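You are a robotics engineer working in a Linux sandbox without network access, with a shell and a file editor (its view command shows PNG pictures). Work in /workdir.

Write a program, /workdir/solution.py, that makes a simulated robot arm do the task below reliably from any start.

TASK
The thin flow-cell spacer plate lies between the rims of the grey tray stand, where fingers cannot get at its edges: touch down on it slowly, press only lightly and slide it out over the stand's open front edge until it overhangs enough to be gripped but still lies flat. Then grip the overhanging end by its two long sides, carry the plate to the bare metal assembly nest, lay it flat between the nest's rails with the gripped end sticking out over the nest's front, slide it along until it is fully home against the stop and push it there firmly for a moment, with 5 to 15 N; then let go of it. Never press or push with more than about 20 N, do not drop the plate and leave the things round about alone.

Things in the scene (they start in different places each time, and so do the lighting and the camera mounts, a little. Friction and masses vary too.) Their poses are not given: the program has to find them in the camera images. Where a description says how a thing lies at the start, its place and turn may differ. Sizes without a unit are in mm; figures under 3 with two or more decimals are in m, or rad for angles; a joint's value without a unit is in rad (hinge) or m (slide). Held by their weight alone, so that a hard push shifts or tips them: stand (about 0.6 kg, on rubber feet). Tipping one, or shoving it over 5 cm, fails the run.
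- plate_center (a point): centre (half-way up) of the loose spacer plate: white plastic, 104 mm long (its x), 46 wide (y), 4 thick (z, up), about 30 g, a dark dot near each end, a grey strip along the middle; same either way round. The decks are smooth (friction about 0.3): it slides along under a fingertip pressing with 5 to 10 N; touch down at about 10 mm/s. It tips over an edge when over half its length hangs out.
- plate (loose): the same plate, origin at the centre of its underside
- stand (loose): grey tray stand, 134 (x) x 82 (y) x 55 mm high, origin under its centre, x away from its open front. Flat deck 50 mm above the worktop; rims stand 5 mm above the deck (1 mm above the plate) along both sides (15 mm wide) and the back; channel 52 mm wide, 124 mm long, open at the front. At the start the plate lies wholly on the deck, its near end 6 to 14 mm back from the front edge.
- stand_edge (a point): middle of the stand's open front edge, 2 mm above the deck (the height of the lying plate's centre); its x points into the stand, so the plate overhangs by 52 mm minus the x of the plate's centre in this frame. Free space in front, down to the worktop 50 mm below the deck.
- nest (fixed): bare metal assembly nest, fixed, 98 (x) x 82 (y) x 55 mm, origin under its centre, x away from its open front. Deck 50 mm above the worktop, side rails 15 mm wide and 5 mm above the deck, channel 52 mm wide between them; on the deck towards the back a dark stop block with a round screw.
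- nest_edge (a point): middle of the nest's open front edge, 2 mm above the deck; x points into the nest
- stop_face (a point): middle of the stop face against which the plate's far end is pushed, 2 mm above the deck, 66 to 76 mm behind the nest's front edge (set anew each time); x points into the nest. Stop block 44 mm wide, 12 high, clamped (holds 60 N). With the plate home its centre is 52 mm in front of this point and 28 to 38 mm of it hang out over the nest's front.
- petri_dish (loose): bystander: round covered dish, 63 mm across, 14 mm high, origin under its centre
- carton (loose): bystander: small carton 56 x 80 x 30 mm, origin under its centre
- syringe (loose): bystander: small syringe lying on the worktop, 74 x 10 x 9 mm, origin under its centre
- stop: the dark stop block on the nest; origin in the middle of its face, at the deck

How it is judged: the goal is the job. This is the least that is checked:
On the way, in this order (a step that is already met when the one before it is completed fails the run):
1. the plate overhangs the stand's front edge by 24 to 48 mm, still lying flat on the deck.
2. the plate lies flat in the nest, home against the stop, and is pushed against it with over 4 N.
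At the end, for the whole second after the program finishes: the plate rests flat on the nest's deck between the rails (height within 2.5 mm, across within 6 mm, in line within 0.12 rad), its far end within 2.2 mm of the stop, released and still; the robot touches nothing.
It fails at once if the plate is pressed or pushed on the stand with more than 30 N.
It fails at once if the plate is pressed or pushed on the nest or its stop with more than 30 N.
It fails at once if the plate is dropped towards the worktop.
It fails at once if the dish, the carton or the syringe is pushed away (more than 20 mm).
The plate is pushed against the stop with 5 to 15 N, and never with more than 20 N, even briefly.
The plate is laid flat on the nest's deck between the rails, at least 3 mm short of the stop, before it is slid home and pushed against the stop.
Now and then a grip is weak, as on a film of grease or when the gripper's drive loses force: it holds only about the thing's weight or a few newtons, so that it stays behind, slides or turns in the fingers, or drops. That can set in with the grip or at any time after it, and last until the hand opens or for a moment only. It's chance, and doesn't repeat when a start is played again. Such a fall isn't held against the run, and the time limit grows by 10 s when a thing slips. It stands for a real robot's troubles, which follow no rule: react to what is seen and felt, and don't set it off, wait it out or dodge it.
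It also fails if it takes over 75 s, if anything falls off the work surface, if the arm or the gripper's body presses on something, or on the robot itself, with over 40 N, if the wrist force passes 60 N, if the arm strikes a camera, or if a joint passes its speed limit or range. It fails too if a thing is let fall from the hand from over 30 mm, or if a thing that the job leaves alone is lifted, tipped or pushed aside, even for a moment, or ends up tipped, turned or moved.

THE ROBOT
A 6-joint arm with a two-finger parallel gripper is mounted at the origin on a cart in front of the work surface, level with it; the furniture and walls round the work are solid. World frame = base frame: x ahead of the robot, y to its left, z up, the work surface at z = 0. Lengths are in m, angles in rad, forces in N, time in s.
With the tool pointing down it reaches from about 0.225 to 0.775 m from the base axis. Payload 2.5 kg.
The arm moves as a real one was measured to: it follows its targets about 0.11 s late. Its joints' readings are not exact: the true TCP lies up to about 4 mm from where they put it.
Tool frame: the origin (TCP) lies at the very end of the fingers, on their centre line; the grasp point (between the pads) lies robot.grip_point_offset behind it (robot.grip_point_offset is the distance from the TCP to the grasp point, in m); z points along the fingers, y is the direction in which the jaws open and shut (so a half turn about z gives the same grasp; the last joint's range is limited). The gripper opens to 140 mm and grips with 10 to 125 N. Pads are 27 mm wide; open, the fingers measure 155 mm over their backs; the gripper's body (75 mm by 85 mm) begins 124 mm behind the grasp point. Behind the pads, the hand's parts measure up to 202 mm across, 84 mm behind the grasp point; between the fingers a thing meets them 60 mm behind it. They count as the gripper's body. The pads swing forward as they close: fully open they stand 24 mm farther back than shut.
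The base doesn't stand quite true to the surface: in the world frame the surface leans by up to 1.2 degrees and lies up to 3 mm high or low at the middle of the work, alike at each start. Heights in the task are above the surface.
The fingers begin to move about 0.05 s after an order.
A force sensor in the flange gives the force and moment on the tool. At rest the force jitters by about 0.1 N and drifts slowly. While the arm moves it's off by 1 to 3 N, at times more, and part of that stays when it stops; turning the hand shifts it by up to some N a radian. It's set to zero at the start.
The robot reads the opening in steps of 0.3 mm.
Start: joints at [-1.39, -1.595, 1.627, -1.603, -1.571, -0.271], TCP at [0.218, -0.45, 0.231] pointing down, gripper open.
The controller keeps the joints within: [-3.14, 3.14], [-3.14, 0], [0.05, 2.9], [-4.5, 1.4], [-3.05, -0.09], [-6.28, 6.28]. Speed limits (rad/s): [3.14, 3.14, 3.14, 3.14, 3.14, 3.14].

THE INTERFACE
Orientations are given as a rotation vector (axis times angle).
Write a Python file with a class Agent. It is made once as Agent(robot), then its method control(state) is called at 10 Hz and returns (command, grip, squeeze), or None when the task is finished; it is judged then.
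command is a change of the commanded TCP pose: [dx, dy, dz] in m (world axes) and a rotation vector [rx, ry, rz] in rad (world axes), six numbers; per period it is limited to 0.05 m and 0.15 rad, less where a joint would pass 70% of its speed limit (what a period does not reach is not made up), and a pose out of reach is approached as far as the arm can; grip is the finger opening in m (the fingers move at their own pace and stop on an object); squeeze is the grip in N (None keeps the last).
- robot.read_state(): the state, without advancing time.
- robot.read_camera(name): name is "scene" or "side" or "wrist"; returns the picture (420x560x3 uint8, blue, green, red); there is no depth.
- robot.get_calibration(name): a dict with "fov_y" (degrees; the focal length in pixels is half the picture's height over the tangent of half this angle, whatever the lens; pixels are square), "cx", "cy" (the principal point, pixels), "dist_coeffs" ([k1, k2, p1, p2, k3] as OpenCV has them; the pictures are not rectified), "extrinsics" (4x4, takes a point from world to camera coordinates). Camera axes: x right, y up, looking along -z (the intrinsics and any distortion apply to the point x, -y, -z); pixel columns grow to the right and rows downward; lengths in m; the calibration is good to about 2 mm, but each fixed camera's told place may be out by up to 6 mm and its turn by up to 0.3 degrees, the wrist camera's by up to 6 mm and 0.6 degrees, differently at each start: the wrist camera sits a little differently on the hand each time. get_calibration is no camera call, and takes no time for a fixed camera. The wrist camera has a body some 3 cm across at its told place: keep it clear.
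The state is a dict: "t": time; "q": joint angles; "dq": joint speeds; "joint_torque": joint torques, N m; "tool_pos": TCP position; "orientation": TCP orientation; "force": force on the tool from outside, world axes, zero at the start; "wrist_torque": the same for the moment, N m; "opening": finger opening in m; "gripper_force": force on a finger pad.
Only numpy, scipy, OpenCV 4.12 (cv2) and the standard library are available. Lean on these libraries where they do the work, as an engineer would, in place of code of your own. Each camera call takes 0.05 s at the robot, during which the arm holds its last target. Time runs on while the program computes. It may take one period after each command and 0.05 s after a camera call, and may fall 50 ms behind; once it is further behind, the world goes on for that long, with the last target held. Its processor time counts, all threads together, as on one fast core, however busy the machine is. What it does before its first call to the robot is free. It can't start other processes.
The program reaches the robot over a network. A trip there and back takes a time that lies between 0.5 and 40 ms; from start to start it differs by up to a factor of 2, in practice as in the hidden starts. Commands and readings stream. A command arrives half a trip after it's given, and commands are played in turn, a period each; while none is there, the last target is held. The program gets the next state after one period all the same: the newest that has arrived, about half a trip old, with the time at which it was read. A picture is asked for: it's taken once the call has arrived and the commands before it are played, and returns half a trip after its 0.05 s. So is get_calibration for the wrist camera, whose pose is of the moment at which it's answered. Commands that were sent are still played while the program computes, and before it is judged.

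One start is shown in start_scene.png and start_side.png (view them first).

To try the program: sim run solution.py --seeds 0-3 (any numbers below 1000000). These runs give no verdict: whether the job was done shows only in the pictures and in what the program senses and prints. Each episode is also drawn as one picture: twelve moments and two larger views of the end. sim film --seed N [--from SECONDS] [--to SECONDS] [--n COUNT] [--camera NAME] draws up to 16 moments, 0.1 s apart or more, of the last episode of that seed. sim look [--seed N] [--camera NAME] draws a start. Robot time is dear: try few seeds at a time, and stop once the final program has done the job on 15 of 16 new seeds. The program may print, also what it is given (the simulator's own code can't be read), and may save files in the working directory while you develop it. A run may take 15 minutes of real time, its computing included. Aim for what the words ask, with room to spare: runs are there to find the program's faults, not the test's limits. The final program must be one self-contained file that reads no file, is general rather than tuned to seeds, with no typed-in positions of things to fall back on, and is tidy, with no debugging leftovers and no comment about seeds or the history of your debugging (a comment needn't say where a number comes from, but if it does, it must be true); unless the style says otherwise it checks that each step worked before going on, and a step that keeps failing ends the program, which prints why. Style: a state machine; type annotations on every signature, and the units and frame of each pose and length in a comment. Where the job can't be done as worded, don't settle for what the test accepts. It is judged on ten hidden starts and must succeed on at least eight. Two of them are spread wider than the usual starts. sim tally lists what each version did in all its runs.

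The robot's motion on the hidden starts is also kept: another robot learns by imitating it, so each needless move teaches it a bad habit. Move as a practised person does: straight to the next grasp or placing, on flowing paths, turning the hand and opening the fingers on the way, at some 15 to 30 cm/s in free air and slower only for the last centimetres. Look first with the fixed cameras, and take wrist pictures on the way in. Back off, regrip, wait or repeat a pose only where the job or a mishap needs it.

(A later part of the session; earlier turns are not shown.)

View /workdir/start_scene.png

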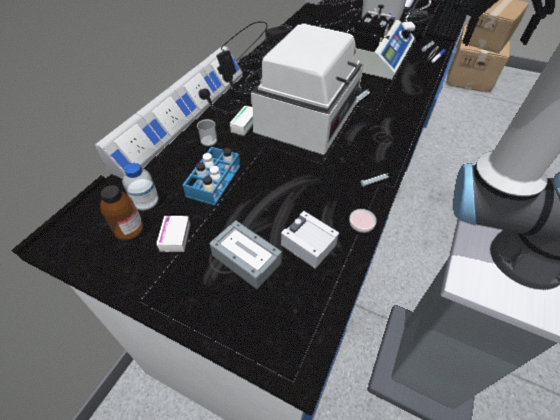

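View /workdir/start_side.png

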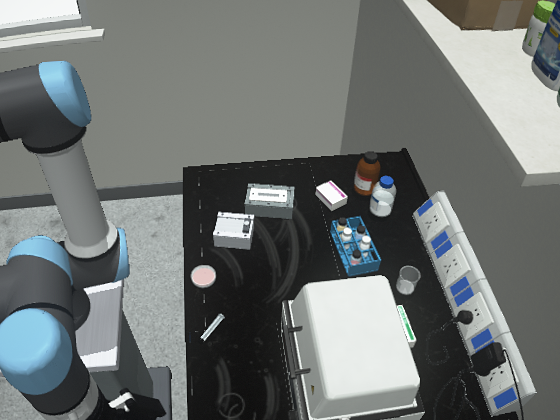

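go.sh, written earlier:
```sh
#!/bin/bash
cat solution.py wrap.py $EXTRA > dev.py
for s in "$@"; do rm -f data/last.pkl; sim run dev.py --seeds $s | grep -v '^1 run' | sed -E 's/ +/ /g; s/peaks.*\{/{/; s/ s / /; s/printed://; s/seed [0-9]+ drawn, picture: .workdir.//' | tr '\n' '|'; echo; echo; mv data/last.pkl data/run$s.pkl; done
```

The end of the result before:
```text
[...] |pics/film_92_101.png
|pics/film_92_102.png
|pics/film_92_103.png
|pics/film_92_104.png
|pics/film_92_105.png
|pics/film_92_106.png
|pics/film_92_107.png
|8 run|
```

```bash
cd /workdir && cmp solution.py final_a.py; cat go.sh; ./go.sh 100 2>&1 | tail -30; cat show.py
```

```bash
cd /workdir && cat solution.py
```

```text
#!/bin/bash
cat solution.py wrap.py $EXTRA > dev.py
for s in "$@"; do rm -f data/last.pkl; sim run dev.py --seeds $s | grep -v '^1 run' | sed -E 's/ +/ /g; s/peaks.*\{/{/; s/ s / /; s/printed://; s/seed [0-9]+ drawn, picture: .workdir.//' | tr '\n' '|'; echo; echo; mv data/last.pkl data/run$s.pkl; done
seed 100: ran (17.47 s, 0.3 of it while the program computed)| {'wrist_N': 13.37, 'joint_speed': 0.37}| | 0.0 SURVEY| 0.0 APPROACH| 4.4 TOUCH| 5.7 SLIDE_OUT| 6.9 overhang 34.7 mm| 6.9 REACH| 8.2 GRIP| 8.4 CARRY| 8.6 the plate does not come up properly| 8.6 PUT_BACK| 8.6 REGRIP| 9.5 GRIP| 9.7 CARRY| 12.0 LAY| 12.8 laid 5.7 mm short of the stop| 12.8 PUSH| 15.1 pushed with 9.2 N| 15.2 RELEASE| 16.1 the plate lies -0.1 mm from the stop and -0.1 mm off the middle| 16.1 done|pics/film_93_100.png|

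import pickle,sys,numpy as np,cv2
np.set_printoptions(precision=1,suppress=True,linewidth=200,floatmode='fixed')
L=pickle.load(open(f'data/run{sys.argv[1]}.pkl','rb'));a,b=map(float,sys.argv[2:4]) if len(sys.argv)>2 else (0,0)
for st,T,o in L['st']:
    if a<=st['t']<=b: print(f"{st['t']:.2f}",T[:3,3]*1e3,st['tool_pos']*1e3,st['force'],f"{st['opening']*1e3:.1f} {st['gripper_force']:.1f}",[x for t,x in L['txt'] if t==st['t']] or '')
ims=[]
for n,im,st,_ in L['pics']:
    if n=='wrist':
        im=im[0:320,170:450].copy();cv2.putText(im,f"{st['t']:.1f}",(5,20),0,.6,(0,255,255));ims.append(im)
ims+=[0*ims[0]]*(-len(ims)%6)
cv2.imwrite('m.png',np.vstack([np.hstack(ims[i:i+6]) for i in range(0,len(ims),6)]))
```

```text
"""Slide the spacer plate off its stand, carry it to the nest and push it home.

Units are m, rad, N and s. Frames:
  world    the robot's base frame, z up.
  hand     origin at the TCP, x along the tool's x, z up along the fingers.
  fixture  stand or nest: origin in the middle of the deck's open front edge,
           x into the channel, z up.
  plate    origin in the middle of the top face, x away from the gripped end.
  camera   as OpenCV has it: x right, y down, z ahead.
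A Pose is a 4x4 matrix that takes points from the frame it is named after to
the frame given in its comment.

The fixed cameras give rough places. The wrist camera refines them from the
screws on the rails and the dots on the plate, and is itself lined up on the
fingertips and on the height at which the plate is felt.
"""
from __future__ import annotations

from collections import Counter, deque
from dataclasses import dataclass
from enum import Enum, auto
from functools import cached_property
from itertools import combinations, permutations, product
from typing import Any, Callable, Generator, Optional, Sequence

import cv2
import numpy as np
from scipy.interpolate import BSpline
from scipy.optimize import least_squares
from scipy.spatial import cKDTree
from scipy.spatial.transform import Rotation

Array = np.ndarray
Pose = np.ndarray

PERIOD = 0.1                    # s between commands
UP = np.array([0.0, 0.0, 1.0])  # world
TOOL_IN_HAND = np.diag([1.0, -1.0, -1.0, 1.0])

# The parts, m.
PLATE_LENGTH, PLATE_WIDTH, PLATE_THICKNESS = 0.104, 0.046, 0.004
DOT_SPAN = 0.086                # between the plate's two dots
PLATE_DOTS = np.array([[-DOT_SPAN / 2.0, 0.0, 0.0], [DOT_SPAN / 2.0, 0.0, 0.0]])  # plate frame
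PLATE_TIP = np.array([PLATE_LENGTH / 2.0, 0.0, -PLATE_THICKNESS])  # lower edge of the far end, plate frame
FIXTURE_WIDTH = 0.082
DECK_HEIGHT = 0.050             # above the worktop
RAIL_HEIGHT = 0.005             # above the deck
SCREW_RADIUS, SCREW_HEIGHT = 0.007, 0.016  # of the stop's round screw; its top above the deck
NEAREST_STOP = 0.066            # least x of the stop's face, nest frame
PAD_WIDTH, FINGER_THICKNESS = 0.027, 0.0075
BYSTANDER_HEIGHT = 0.017        # above the worktop, clear of the dish and the syringe
FINGER_FLARE = 0.17             # m by which a finger thickens per m above its tip
FINGER_GIVE = 0.0006            # by which the fingers yield under PUSH_FORCE
TIP_EDGE = np.array([0.0125, 0.0, 0.0])  # middle of the shut fingertips' front edge, hand frame

# The job, m.
PRESS_POINT = np.array([0.003, 0.0, 0.0])      # TCP while sliding the plate out, plate frame
GRIP_POINT = np.array([-0.0415, 0.0, -0.015])  # TCP while gripping, plate frame
PIVOT = np.array([-0.040, 0.0, -PLATE_THICKNESS])  # under the middle of the gripped stretch, plate frame
OVERHANG, LEAST_OVERHANG = 0.036, 0.029        # of the plate over the stand's edge
OPEN, SHUT_ON_PLATE = 0.060, 0.039             # finger openings
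CARRY_HEIGHT = 0.032            # of the plate above the decks
HOVER = 0.003                   # of the plate above the nest's deck, from where it is lowered by feel
LAY_GAP = 0.006                 # between plate and stop when the plate is laid down
FLAT_HEIGHT = 0.002             # largest height of the gripped end above the deck that counts as flat
HOME_GAP = 0.0015               # largest gap seen between plate and stop that counts as home
FINAL_STRETCH = 0.007           # at the end of a path, along which the hand is no longer steered
SLIP_SHIFT, SLIP_ANGLE = 0.002, 0.085  # m, rad of the plate in the fingers that count as a slip

# Forces, N, and the arm's stiffness in contact, N/m.
SQUEEZE = 40.0
PRESS_FORCE, REST_FORCE, PUSH_FORCE = 7.5, 1.5, 10.0
STIFFNESS = 10000.0

# Speeds, m/s, and their rates of change, m/s^2.
FREE_SPEED, NEAR_SPEED, SLIDE_SPEED, TOUCH_SPEED, SEAT_SPEED = 0.28, 0.15, 0.05, 0.0065, 0.005
ACCELERATION, BRAKING = 0.6, 0.3
TURN_SPEED = 1.2                # rad/s

# Doubt in a fixture's x, y, z (m) and yaw (rad): after the survey, and added from picture to picture.
FIRST_DOUBT = np.array([0.02, 0.02, 0.008, 0.2])
ADDED_DOUBT = np.array([0.0005, 0.0005, 0.0005, 0.003])

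PICTURE_AGE = 0.06              # s by which a picture precedes the state read after it
MAX_TRIES = 8                   # of any one state


class Failure(Exception):
    """The job cannot go on; the message says why."""


# ---------------------------------------------------------------- geometry

def make_pose(origin: Sequence[float], yaw: float = 0.0, pitch: float = 0.0, roll: float = 0.0) -> Pose:
    """Pose from an origin (m) and angles (rad) in the parent frame; pitch > 0 dips the x axis."""
    pose = np.eye(4)
    pose[:3, :3] = Rotation.from_euler("ZYX", [yaw, pitch, roll]).as_matrix()
    pose[:3, 3] = origin
    return pose


def apply(pose: Pose, points: Any) -> Array:
    """Points (m) taken from the pose's own frame to its parent frame."""
    return np.asarray(points) @ pose[:3, :3].T + pose[:3, 3]


def yaw_of(pose: Pose) -> float:
    """Heading (rad) of the pose's x axis in its parent frame."""
    return float(np.arctan2(pose[1, 0], pose[0, 0]))


def dip_of(pose: Pose) -> float:
    """Angle (rad) by which the pose's x axis points below the level of its parent frame."""
    return float(np.arctan2(-pose[2, 0], pose[2, 2]))


def hand_pose(state: dict[str, Any]) -> Pose:
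    """The measured hand in the world."""
    tool = np.eye(4)
    tool[:3, :3] = Rotation.from_rotvec(state["orientation"]).as_matrix()
    tool[:3, 3] = state["tool_pos"]
    return tool @ TOOL_IN_HAND


def between(start: Pose, end: Pose, share: float) -> Pose:
    """The pose that lies the given share of the way from start to end, in their parent frame."""
    turn = Rotation.from_matrix(end[:3, :3] @ start[:3, :3].T).as_rotvec()
    pose = np.eye(4)
    pose[:3, :3] = Rotation.from_rotvec(share * turn).as_matrix() @ start[:3, :3]
    pose[:3, 3] = start[:3, 3] + share * (end[:3, 3] - start[:3, 3])
    return pose


def shifted(pose: Pose, offset: Array) -> Pose:
    """The pose moved by an offset (m) given in its parent frame."""
    return make_pose(offset) @ pose


def smoothstep(share: float) -> float:
    share = min(max(share, 0.0), 1.0)
    return share * share * (3.0 - 2.0 * share)


class Path:
    """A flowing move of the hand, one world pose per period, whose goal may be corrected under way."""

    def __init__(self, start: Pose, vias: Sequence[Array], goal: Pose, speed: float,
                 end_speed: float = 0.0, no_turn: tuple[float, float] = (0.0, 0.0)) -> None:
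        """Poses and the corner points `vias` (m) are in the world; speeds are in m/s.

        `no_turn` gives the stretches (m) at the start and at the end along which the hand does not turn.
        """
        corners = np.array([start[:3, 3], *vias, goal[:3, 3]])
        corners = corners[np.r_[True, np.linalg.norm(np.diff(corners, axis=0), axis=1) > 1e-6]]
        self.last, self.goal = start, goal
        self.poses: deque[Pose] = deque()
        if len(corners) == 1:
            self.poses.append(goal.copy())
            return
        degree = min(2, len(corners) - 1)
        knots = np.pad(np.linspace(0.0, 1.0, len(corners) - degree + 1), degree, mode="edge")
        points = BSpline(knots, corners, degree)(np.linspace(0.0, 1.0, 200))
        legs = np.diff(points, axis=0)
        lengths = np.maximum(np.linalg.norm(legs, axis=1), 1e-9)
        way = np.r_[0.0, np.cumsum(lengths)]
        bend = np.linalg.norm(np.diff(legs / lengths[:, None], axis=0), axis=1) / lengths[1:]
        limits = np.r_[0.0, np.minimum(speed, np.sqrt(ACCELERATION / (bend + 1e-9))), end_speed]
        first, last = min(no_turn[0], 0.5 * way[-1]), max(way[-1] - no_turn[1], 0.75 * way[-1])  # m along the way
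        angle = Rotation.from_matrix(goal[:3, :3] @ start[:3, :3].T).magnitude()
        turning = (way >= first) & (way <= last)
        limits[turning] = np.minimum(limits[turning], TURN_SPEED * (last - first) / (1.5 * angle + 1e-9))
        apart = way[:, None] - way
        speeds = np.sqrt(np.min(limits ** 2 + 2.0 * np.maximum(ACCELERATION * apart, -BRAKING * apart), axis=1))
        times = np.r_[0.0, np.cumsum(2.0 * lengths / (speeds[:-1] + speeds[1:]))]
        for time in np.linspace(0.0, times[-1], int(np.ceil(times[-1] / PERIOD)) + 1)[1:]:
            pose = between(start, goal, smoothstep((np.interp(time, times, way) - first) / (last - first)))
            pose[:3, 3] = [np.interp(time, times, axis) for axis in points.T]
            self.poses.append(pose)

    def free_steps(self) -> int:
        """How many poses are left before the final stretch."""
        return sum(np.linalg.norm(pose[:3, 3] - self.goal[:3, 3]) > FINAL_STRETCH for pose in self.poses)

    def retarget(self, goal: Pose) -> None:
        """Bend the path towards a new goal (world), so that it is lined up before the final stretch."""
        offset = goal[:3, 3] - self.goal[:3, 3]
        turn = Rotation.from_matrix(goal[:3, :3] @ self.goal[:3, :3].T).as_rotvec()
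        needed = max(np.sqrt(4.0 * np.linalg.norm(offset) / ACCELERATION), np.linalg.norm(turn) / 0.6) / PERIOD
        free = self.free_steps()
        level = self.poses[free - 1] if free else self.last
        for _ in range(int(needed) - free):
            self.poses.insert(free, level.copy())
        for index, pose in enumerate(self.poses, 1):
            share = smoothstep(index / max(free, int(needed), 1))
            pose[:3, 3] += share * offset
            pose[:3, :3] = Rotation.from_rotvec(share * turn).as_matrix() @ pose[:3, :3]
        self.goal = goal

    def advance(self) -> Pose:
        """The hand (world) for the next period."""
        self.last = self.poses.popleft()
        return self.last


# ---------------------------------------------------------------- vision

@dataclass(frozen=True, eq=False)
class Model:
    """What a fixture looks like from above."""
    name: str
    length: float                                # m along its x
    patches: tuple[tuple[float, ...], ...]       # x from, x to, half width (m, about its centre), grey
    screws: Array                                # m, fixture frame


def rail_screws(xs: Sequence[float]) -> Array:
    """The screws on both rails at the given x (m, fixture frame)."""
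    return np.array([[x, y, RAIL_HEIGHT] for x in xs for y in (-0.0335, 0.0335)])


STAND = Model("stand", 0.134,
              ((-0.067, 0.067, 0.041, 160), (-0.057, 0.047, 0.023, 245), (-0.034, 0.024, 0.005, 165)),
              rail_screws((0.015, 0.067, 0.119)))
NEST = Model("nest", 0.098,
             ((-0.049, 0.049, 0.041, 230), (0.022, 0.038, 0.022, 70), (0.025, 0.035, 0.006, 220)),
             rail_screws((0.013, 0.085)))


class View:
    """A grey picture with its lens and the camera's pose in the world."""

    def __init__(self, picture: Array, calibration: dict[str, Any], pose: Optional[Pose] = None,
                 velocity: Array = np.zeros(3)) -> None:
        self.velocity = velocity  # of the camera, m/s, world
        self.grey = cv2.cvtColor(picture, cv2.COLOR_BGR2GRAY)
        focal = picture.shape[0] / 2.0 / np.tan(np.radians(calibration["fov_y"]) / 2.0)
        self.lens = np.array([[focal, 0.0, calibration["cx"]], [0.0, focal, calibration["cy"]], [0.0, 0.0, 1.0]])
        self.distortion = np.asarray(calibration["dist_coeffs"], float)
        self.pose = told_pose(calibration) if pose is None else pose

    def project(self, points: Array) -> Array:
        """Pixels of world points (m)."""
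        local = apply(np.linalg.inv(self.pose), points).reshape(-1, 3)
        return cv2.projectPoints(local, np.zeros(3), np.zeros(3), self.lens, self.distortion)[0][:, 0]

    def rays(self, pixels: Array) -> Array:
        """Unit vectors (world) from the camera through the pixels."""
        if len(pixels) == 0:
            return np.empty((0, 3))
        rays = cv2.undistortPoints(np.reshape(pixels, (-1, 1, 2)), self.lens, self.distortion)[:, 0]
        rays = np.c_[rays, np.ones(len(rays))] @ self.pose[:3, :3].T
        return rays / np.linalg.norm(rays, axis=1, keepdims=True)

    def cast(self, pixels: Array, frame: Pose, height: float) -> Array:
        """Where the pixels' rays meet the plane z = height (m) of a frame (world pose), in that frame."""
        origin = apply(np.linalg.inv(frame), self.pose[:3, 3])
        rays = self.rays(pixels) @ frame[:3, :3]
        return origin + rays * ((height - origin[2]) / rays[:, 2:])

    def top_view(self, frame: Pose, corner: Sequence[float], size: tuple[int, int], step: float) -> Array:
        """The picture resampled on a grid in a frame (world pose): columns along x, rows along y.

        The grid starts at `corner` (m, in that frame) and has `size` cells of `step` m.
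        """
        grid = np.array([[step, 0.0, corner[0]], [0.0, step, corner[1]], [0.0, 0.0, corner[2]], [0.0, 0.0, 1.0]])
        to_camera = (np.linalg.inv(self.pose) @ frame @ grid)[:3]
        maps = cv2.initUndistortRectifyMap(self.lens, self.distortion, np.linalg.inv(to_camera), np.eye(3),
                                           size, cv2.CV_32FC1)
        return cv2.remap(self.grey, *maps, cv2.INTER_LINEAR).astype(np.float32)

    def blank(self, corners: Array) -> None:
        """Paint out the polygon with these world corners (m)."""
        cv2.fillConvexPoly(self.grey, np.round(self.project(corners)).astype(np.int32), 20)

    @property
    def dots(self) -> Array:
        """Pixels of the spots."""
        return self.spots[:, :2]

    @cached_property
    def spots(self) -> Array:
        """Small dark round spots on something bright: column, row and the doubt in them, in pixels.

        The doubt grows where the edge of a shadow crosses a spot.
        """
        smooth = cv2.GaussianBlur(self.grey, (0, 0), 0.7)
        kernel = cv2.getStructuringElement(cv2.MORPH_ELLIPSE, (13, 13))
        ground = cv2.morphologyEx(smooth, cv2.MORPH_CLOSE, kernel).astype(np.float32)
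        contrast = (1.0 - smooth / np.maximum(ground, 1.0)) * (ground > 55)
        blurred = cv2.GaussianBlur(contrast, (0, 0), 1.3)
        peaks = (blurred > 0.11) & (blurred == cv2.dilate(blurred, np.ones((7, 7), np.uint8)))
        reach, found = 7, []
        for row, column in np.argwhere(peaks[reach:-reach, reach:-reach]):
            window = np.s_[row:row + 2 * reach + 1, column:column + 2 * reach + 1]
            weights = contrast[window] - 0.5 * contrast[window][reach, reach]
            labels = cv2.connectedComponents((weights > 0).astype(np.uint8), connectivity=4)[1]
            spot = (labels == labels[reach, reach]).astype(np.uint8)
            _, _, width, height = cv2.boundingRect(spot)
            if spot.sum() < 7 or max(width, height) > min(12, 2 * min(width, height)):
                continue
            rim = cv2.dilate(spot, np.ones((3, 3), np.uint8)) > spot
            if smooth[window][rim].min() > smooth[window][reach, reach] + 6.0:
                moments = cv2.moments(weights * spot)
< truncated lines 304-967 >
...          if not self.still_holding(view, hand):
                return State.FIND
            if dip_of(self.held) > planned_dip + 0.2:
                return State.CARRY_ON
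            if self.see_fixture(view, NEST) and self.within(path, 0.08) and self.stop_score > 0.6:
                nest_seen = True
            distances = [distance for distance in distances if not self.within(path, distance)]
            if not path.free_steps():
                distances, last_looks = [], last_looks + 1
                if last_looks > MAX_TRIES:
                    raise Failure("the nest and its stop were not seen")
            path.retarget(self.lay_goal())
        yield from self.follow(path)
        return State.LAY if self.grip_is_sound() and not wary else State.SET_DOWN

    def lay(self) -> Steps:
        """Lower the plate until the deck is felt."""
        felt = yield from self.creep(-UP, SEAT_SPEED, 2.0, HOVER + 0.004)
        if felt:
            self.lean(-UP, 0.0)
        yield
        view, hand = self.look()
        self.see_fixture(view, NEST)
        if not felt or not self.see_held_plate(view, hand):
            return State.REGRIP
        height = apply(hand @ self.gripped, PIVOT)[2] - self.fixtures[NEST][2, 3]  # of the gripped end, m
        if height > FLAT_HEIGHT and not self.plate_has_slipped():
            self.report("the plate's far end has touched down early")
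            self.held = dipped(self.gripped, height / (PLATE_TIP[0] - PIVOT[0]))
        if not self.grip_is_sound():
            return State.SET_DOWN
        self.plate, self.support = hand @ self.held, NEST
        self.report(f"laid {self.gap(self.plate) * 1e3:.1f} mm short of the stop")
        return State.PUSH

    def push(self) -> Steps:
        """Slide the plate to the stop and press it there for a moment."""
        ahead = self.fixtures[NEST][:3, 0]
        gap = self.gap(self.plate)
        if not self.laid_short and gap < LAY_GAP - 0.002:  # it fell or slipped in nearly home
            yield from self.glide(ahead * (gap - LAY_GAP), 0.02, 0.0, REST_FORCE)
            gap = LAY_GAP
        self.laid_short = True
        self.idle_force += ahead * ((np.mean(self.forces, axis=0) - self.idle_force) @ ahead)
        felt = gap > 0.003 and (yield from self.glide(ahead * (gap - 0.002), 0.012, SEAT_SPEED, REST_FORCE, 4.0))
        if not (felt or (yield from self.creep(ahead, SEAT_SPEED, 2.5, min(gap, 0.002) + 0.0035, REST_FORCE))):
            self.report("the stop was not felt")
            return State.REGRIP
        self.lean(ahead, 0.8 * PUSH_FORCE)
        contact, firm = self.state["tool_pos"] @ ahead, 0
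        for _ in range(20):
            yield
            firm = firm + 1 if abs(self.resistance(ahead) - PUSH_FORCE) < 2.5 else 0
            if firm == 6 or self.state["tool_pos"] @ ahead > contact + 0.0015:
                break
            self.target = shifted(self.target, self.regulate(ahead, PUSH_FORCE) + self.regulate(-UP, REST_FORCE))
        self.report(f"pushed with {self.resistance(ahead):.1f} N")
        if firm == 6:
            self.plate = shifted(hand_pose(self.state) @ self.held, -ahead * FINGER_GIVE)
            self.stop, self.stop_score = self.stop - self.gap(self.plate), np.inf
        self.lean(ahead, 0.0)
        yield
        return State.RELEASE if firm == 6 else State.REGRIP

    def release(self) -> Steps:
        """Let go, rise clear and see that the plate lies home."""
        yield from self.let_go()
        yield from self.follow(Path(self.target, [], self.target @ make_pose([-0.008, 0.0, 0.040]), NEAR_SPEED))
        if not self.see_plate(self.look()[0], NEST, half_hidden=True):
            return State.FIND
        across = apply(np.linalg.inv(self.fixtures[NEST]), self.plate[:3, 3])[1]
        gap = self.gap(self.plate)
        self.report(f"the plate lies {gap * 1e3:.1f} mm from the stop and {across * 1e3:.1f} mm off the middle")
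        return State.DONE if abs(gap) < HOME_GAP else State.REGRIP

    # ---- mishaps

    def put_back(self) -> Steps:
        """Lower a badly held plate to where it lay; empty fingers must open before they come down on it."""
        path = Path(self.target, [], self.plate @ np.linalg.inv(self.gripped), SLIDE_SPEED)
        self.see_held_plate(*self.look())
        sunk = apply(self.gripped, PIVOT)[2] - apply(self.held, PIVOT)[2]  # in the fingers, m
        while path.poses and self.state["gripper_force"] > 4.0 and path.last[2, 3] > path.goal[2, 3] + sunk + 0.001:
            self.target = path.advance()
            yield
        return State.REGRIP

    def carry_on(self) -> Steps:
        """Brake before a dangling plate can strike anything, rise until it is clear, and go on to the nest."""
        self.target = between(hand_pose(self.state), self.target, 0.6)
        yield
        yield
        if not self.still_holding(*self.look()):
            return State.FIND
        return (yield from self.bring(self.carry_path(NEAR_SPEED, 0.0), wary=True))

    def set_down(self) -> Steps:
        """Rest the plate's far end on the nest's deck and swing the gripped end down about it."""
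        nest = self.fixtures[NEST]
        length = PLATE_TIP[0] - PIVOT[0]
        plate = np.linalg.inv(nest) @ self.target @ self.held
        start, pivot, dip = self.target, apply(plate, PIVOT), max(dip_of(plate), 0.0)  # world; m, nest frame; rad
        spare = pivot[2] - length * np.sin(dip)  # under the far end, m
        yield
        self.idle_force = np.mean(self.forces, axis=0)
        for _ in range(100):
            pressing, down = self.resistance(-UP) > (8.0 if dip > 0.2 else 6.0), spare <= -0.0005
            if self.hand_is_empty() or (dip == 0.0 and (pressing or down)):
                break
            step = np.clip(0.2 * (length * np.sin(dip) + spare), SEAT_SPEED * PERIOD, 0.004)  # m
            if pressing:
                spare += step * np.cos(dip)
            elif not down:
                spare = max(spare - min(step, 0.0015), -0.0005)
            if pressing or down or dip > 1.0:  # a steep plate would jam if it came straight down
                dip = max(dip - step / length, 0.0)
            along = self.stop - LAY_GAP - clearance_to_stop(dip) - length * np.cos(dip)
            height = length * np.sin(dip) + spare
            self.target = shifted(start, nest[:3, :3] @ [along - pivot[0], 0.0, height - pivot[2]])
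            yield
        else:
            raise Failure("the plate would not lie down in the nest")
        if pressing:
            self.lean(-UP, 0.0)
        yield
        return State.REGRIP

    def regrip(self) -> Steps:
        """Open the fingers where they are and, if the plate lies in a channel, set them to it afresh."""
        yield from self.let_go()
        yield
        view, _ = self.look()
        if not any(self.see_plate(view, model) for model in (NEST, STAND)):
            return State.FIND
        if self.support is STAND and self.overhang(STAND) < LEAST_OVERHANG:
            return State.DRAW_FREE
        goal = self.plate @ make_pose(GRIP_POINT)
        aside = np.r_[goal[:2, 3], self.target[2, 3]]
        yield from self.follow(Path(self.target, [aside], goal, NEAR_SPEED, no_turn=(0.0, 0.02)))
        yield
        self.idle_force = np.mean(self.forces, axis=0)
        return State.GRIP

    def find(self) -> Steps:
        """Back off and look for the plate from two sides, and from farther off if it is not seen."""
        lost = self.state["tool_pos"]
        self.target = shifted(self.target, UP * max(lost[2] - self.target[2, 3], 0.0))
        facing = make_pose(np.r_[lost[:2], self.worktop()], yaw_of(self.fixtures[NEST]))
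        for back, height in ((0.05, 0.12), (0.11, 0.15)):
            views = []
            for side in (0.0, 0.06):
                goal = facing @ make_pose([-back, side, height])
                above = np.r_[self.target[:2, 3], goal[2, 3]]
                vias = [(above + self.target[:3, 3]) / 2.0, above]
                path = Path(self.target, vias, goal, NEAR_SPEED, no_turn=(0.04, 0.0))
                yield from self.close_in(path, lambda: True)
                self.opening = OPEN
                yield from self.follow(path)
                yield
                yield
                views.append(self.look()[0])
                for model in (NEST, STAND):
                    if self.see_plate(views[-1], model):
                        return State.PICK_UP
            found = [find_fallen_plate(views, self.worktop())]
            found += [find_plate_outline(view, self.worktop()) for view in views]
            plate = next((pose for pose in found if pose is not None), None)
            if plate is not None:
                self.plate, self.support, self.search_views = plate, None, views
                self.blank_side_up = not any(shows_a_dot(view, plate) for view in views)
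                self.report("the plate lies outside the channels" + ", blank side up" * self.blank_side_up)
                return State.PICK_UP
        raise Failure("the plate was not found")

    def is_bare(self, pose: Pose, x: Sequence[float], y: Sequence[float]) -> bool:
        """Whether the search saw nothing on the worktop in a box (from, to; m) in the frame of a pose (world)."""
        frame = make_pose(np.r_[pose[:2, 3], self.worktop() + 0.006], yaw_of(pose))
        return all(looks_bare(view, frame, x, y) for view in self.search_views)

    def fingers_fit(self, point: Array, plate: Pose) -> bool:
        """Whether there is room for the open fingers with the TCP at a point (m) in the frame of the plate (world)."""
        hand = plate @ make_pose(point)
        x, y = PAD_WIDTH / 2.0 + 0.002, OPEN / 2.0 + FINGER_THICKNESS + 0.0015  # half their outline, m, hand frame
        outline = np.array([(along, side * (across + FINGER_FLARE * up), up) for along, across, up, side in
                            product(np.linspace(-x, x, 5), (PLATE_WIDTH / 2.0, y), np.linspace(0.0, 0.06, 7), (-1, 1))])
        for model, fixture in self.fixtures.items():
            along, across, up = apply(np.linalg.inv(fixture) @ hand, outline).T
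            if np.any((along > 0.0) & (along < model.length) & (np.abs(across) < FIXTURE_WIDTH / 2.0)
                      & (up < RAIL_HEIGHT + 0.002)):
                return False
        if hand[2, 3] > self.worktop() + BYSTANDER_HEIGHT:
            return True
        beside = PLATE_WIDTH / 2.0 + 0.003
        return all(self.is_bare(hand, (-x - 0.003, x + 0.003), (side * beside - point[1], side * (y + 0.004)))
                   for side in (-1, 1))

    def choose_grip(self) -> Optional[Array]:
        """Where the TCP can go to grip the plate (m, plate frame); turns that frame about to use the other end."""
        if self.support is not None:
            return GRIP_POINT if self.support is NEST or self.overhang(STAND) > LEAST_OVERHANG else None
        ends = [self.plate, self.plate @ make_pose(np.zeros(3), np.pi)]
        for plate, outward, aside in product(ends, (0.0, 0.005, 0.010), (0.0, 0.004, -0.004)):
            point = GRIP_POINT + [-outward, aside, 0.0]
            if self.fingers_fit(point, plate):
                self.plate = plate
                return point
        return None

    def pick_up(self) -> Steps:
        """Come down over a free end of the plate; near the worktop, go by feel."""
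        point = None if self.blocked else self.choose_grip()
        if point is None:
            self.blocked = False
            return State.DRAW_FREE
        tips = apply(self.plate, point + np.outer((-0.5, 0.5), (PAD_WIDTH, 0.0, 0.0)))[:, 2].min() - self.worktop()
        down = -self.plate[:3, 2]
        short = max(BYSTANDER_HEIGHT - tips, 0.0) / -down[2]  # m before that point, from where the hand goes by feel

        def goal() -> Pose:
            return self.plate @ make_pose(point + UP * short)

        end = goal()[:3, 3]
        path = Path(self.target, [np.r_[end[:2], self.target[2, 3]], end - 0.04 * down], goal(), NEAR_SPEED,
                    TOUCH_SPEED, (0.0, 0.06))
        yield from self.close_in(path, lambda: self.within(path, 0.03))
        view, _ = self.look()
        if self.see_fallen_plate(view) if self.support is None else self.see_plate(view, self.support):
            path.retarget(goal())
        yield from self.follow(path)
        free = min(short, BYSTANDER_HEIGHT / -down[2])  # m until the fingertips are just above the worktop
        if (yield from self.creep(down, 1.5 * TOUCH_SPEED, 2.5, free)):
            self.report("something is in the fingers' way")
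            self.blocked = True
            return State.FIND
        if (yield from self.creep(down, SEAT_SPEED / 2.0, 2.5, min(short - free, 0.009))):
            self.lean(-down, 0.002 * STIFFNESS)  # the pads swing forward as they close
        yield
        self.idle_force = np.mean(self.forces, axis=0)
        return State.GRIP

    def way_out(self) -> Array:
        """A shift (m, world) that takes the plate to a fixture's front edge, or else over bare worktop."""
        for model, fixture in self.fixtures.items():
            along, across, up = apply(np.linalg.inv(fixture), self.plate[:3, 3])
            if 0.0 < along < model.length and abs(across) < FIXTURE_WIDTH / 2.0 and up > 0.0:
                return fixture[:3, :3] @ [PLATE_LENGTH / 2.0 - OVERHANG - along, -across, 0.0]
        x, y, way = PLATE_LENGTH / 2.0 + 0.004, PLATE_WIDTH / 2.0 + 0.004, 0.03  # m, plate frame
        for shift, box in (((0.0, way), ((-x, x), (y, y + way))), ((0.0, -way), ((-x, x), (-y - way, -y))),
                           ((-way, 0.0), ((-x - way, -x), (-y, y))), ((way, 0.0), ((x, x + way), (-y, y)))):
            if self.is_bare(self.plate, *box):
                return make_pose(np.zeros(3), yaw_of(self.plate))[:3, :2] @ shift
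        raise Failure("the plate lies where the fingers cannot get at it")

    def draw_free(self) -> Steps:
        """With the shut fingertips, draw a plate that cannot be gripped to where it can."""
        shift = self.way_out()
        goal = make_pose(apply(self.plate, PRESS_POINT) + UP * 0.005, yaw_of(self.plate))
        level = max(self.target[2, 3], self.worktop() + DECK_HEIGHT + CARRY_HEIGHT)
        start, end = self.target[:2, 3], goal[:2, 3]
        vias = [np.r_[start, max(level - 0.01, self.target[2, 3])], np.r_[start, level],
                np.r_[end, level], np.r_[end, level - 0.01]]
        path = Path(self.target, vias, goal, NEAR_SPEED, TOUCH_SPEED, (0.03, 0.04))
        yield from self.close_in(path, lambda: self.state["tool_pos"][2] > goal[2, 3] + 0.005)
        self.opening = 0.0
        yield from self.follow(path)
        if (yield from self.creep(-UP, SEAT_SPEED, 2.0, 0.012)):
            self.lean(-UP, PRESS_FORCE)
            self.idle_force[:2] = self.forces[0][:2]
            yield
            yield from self.glide(shift, SLIDE_SPEED / 2.0, 0.0, PRESS_FORCE, 12.0)
        return State.FIND
```

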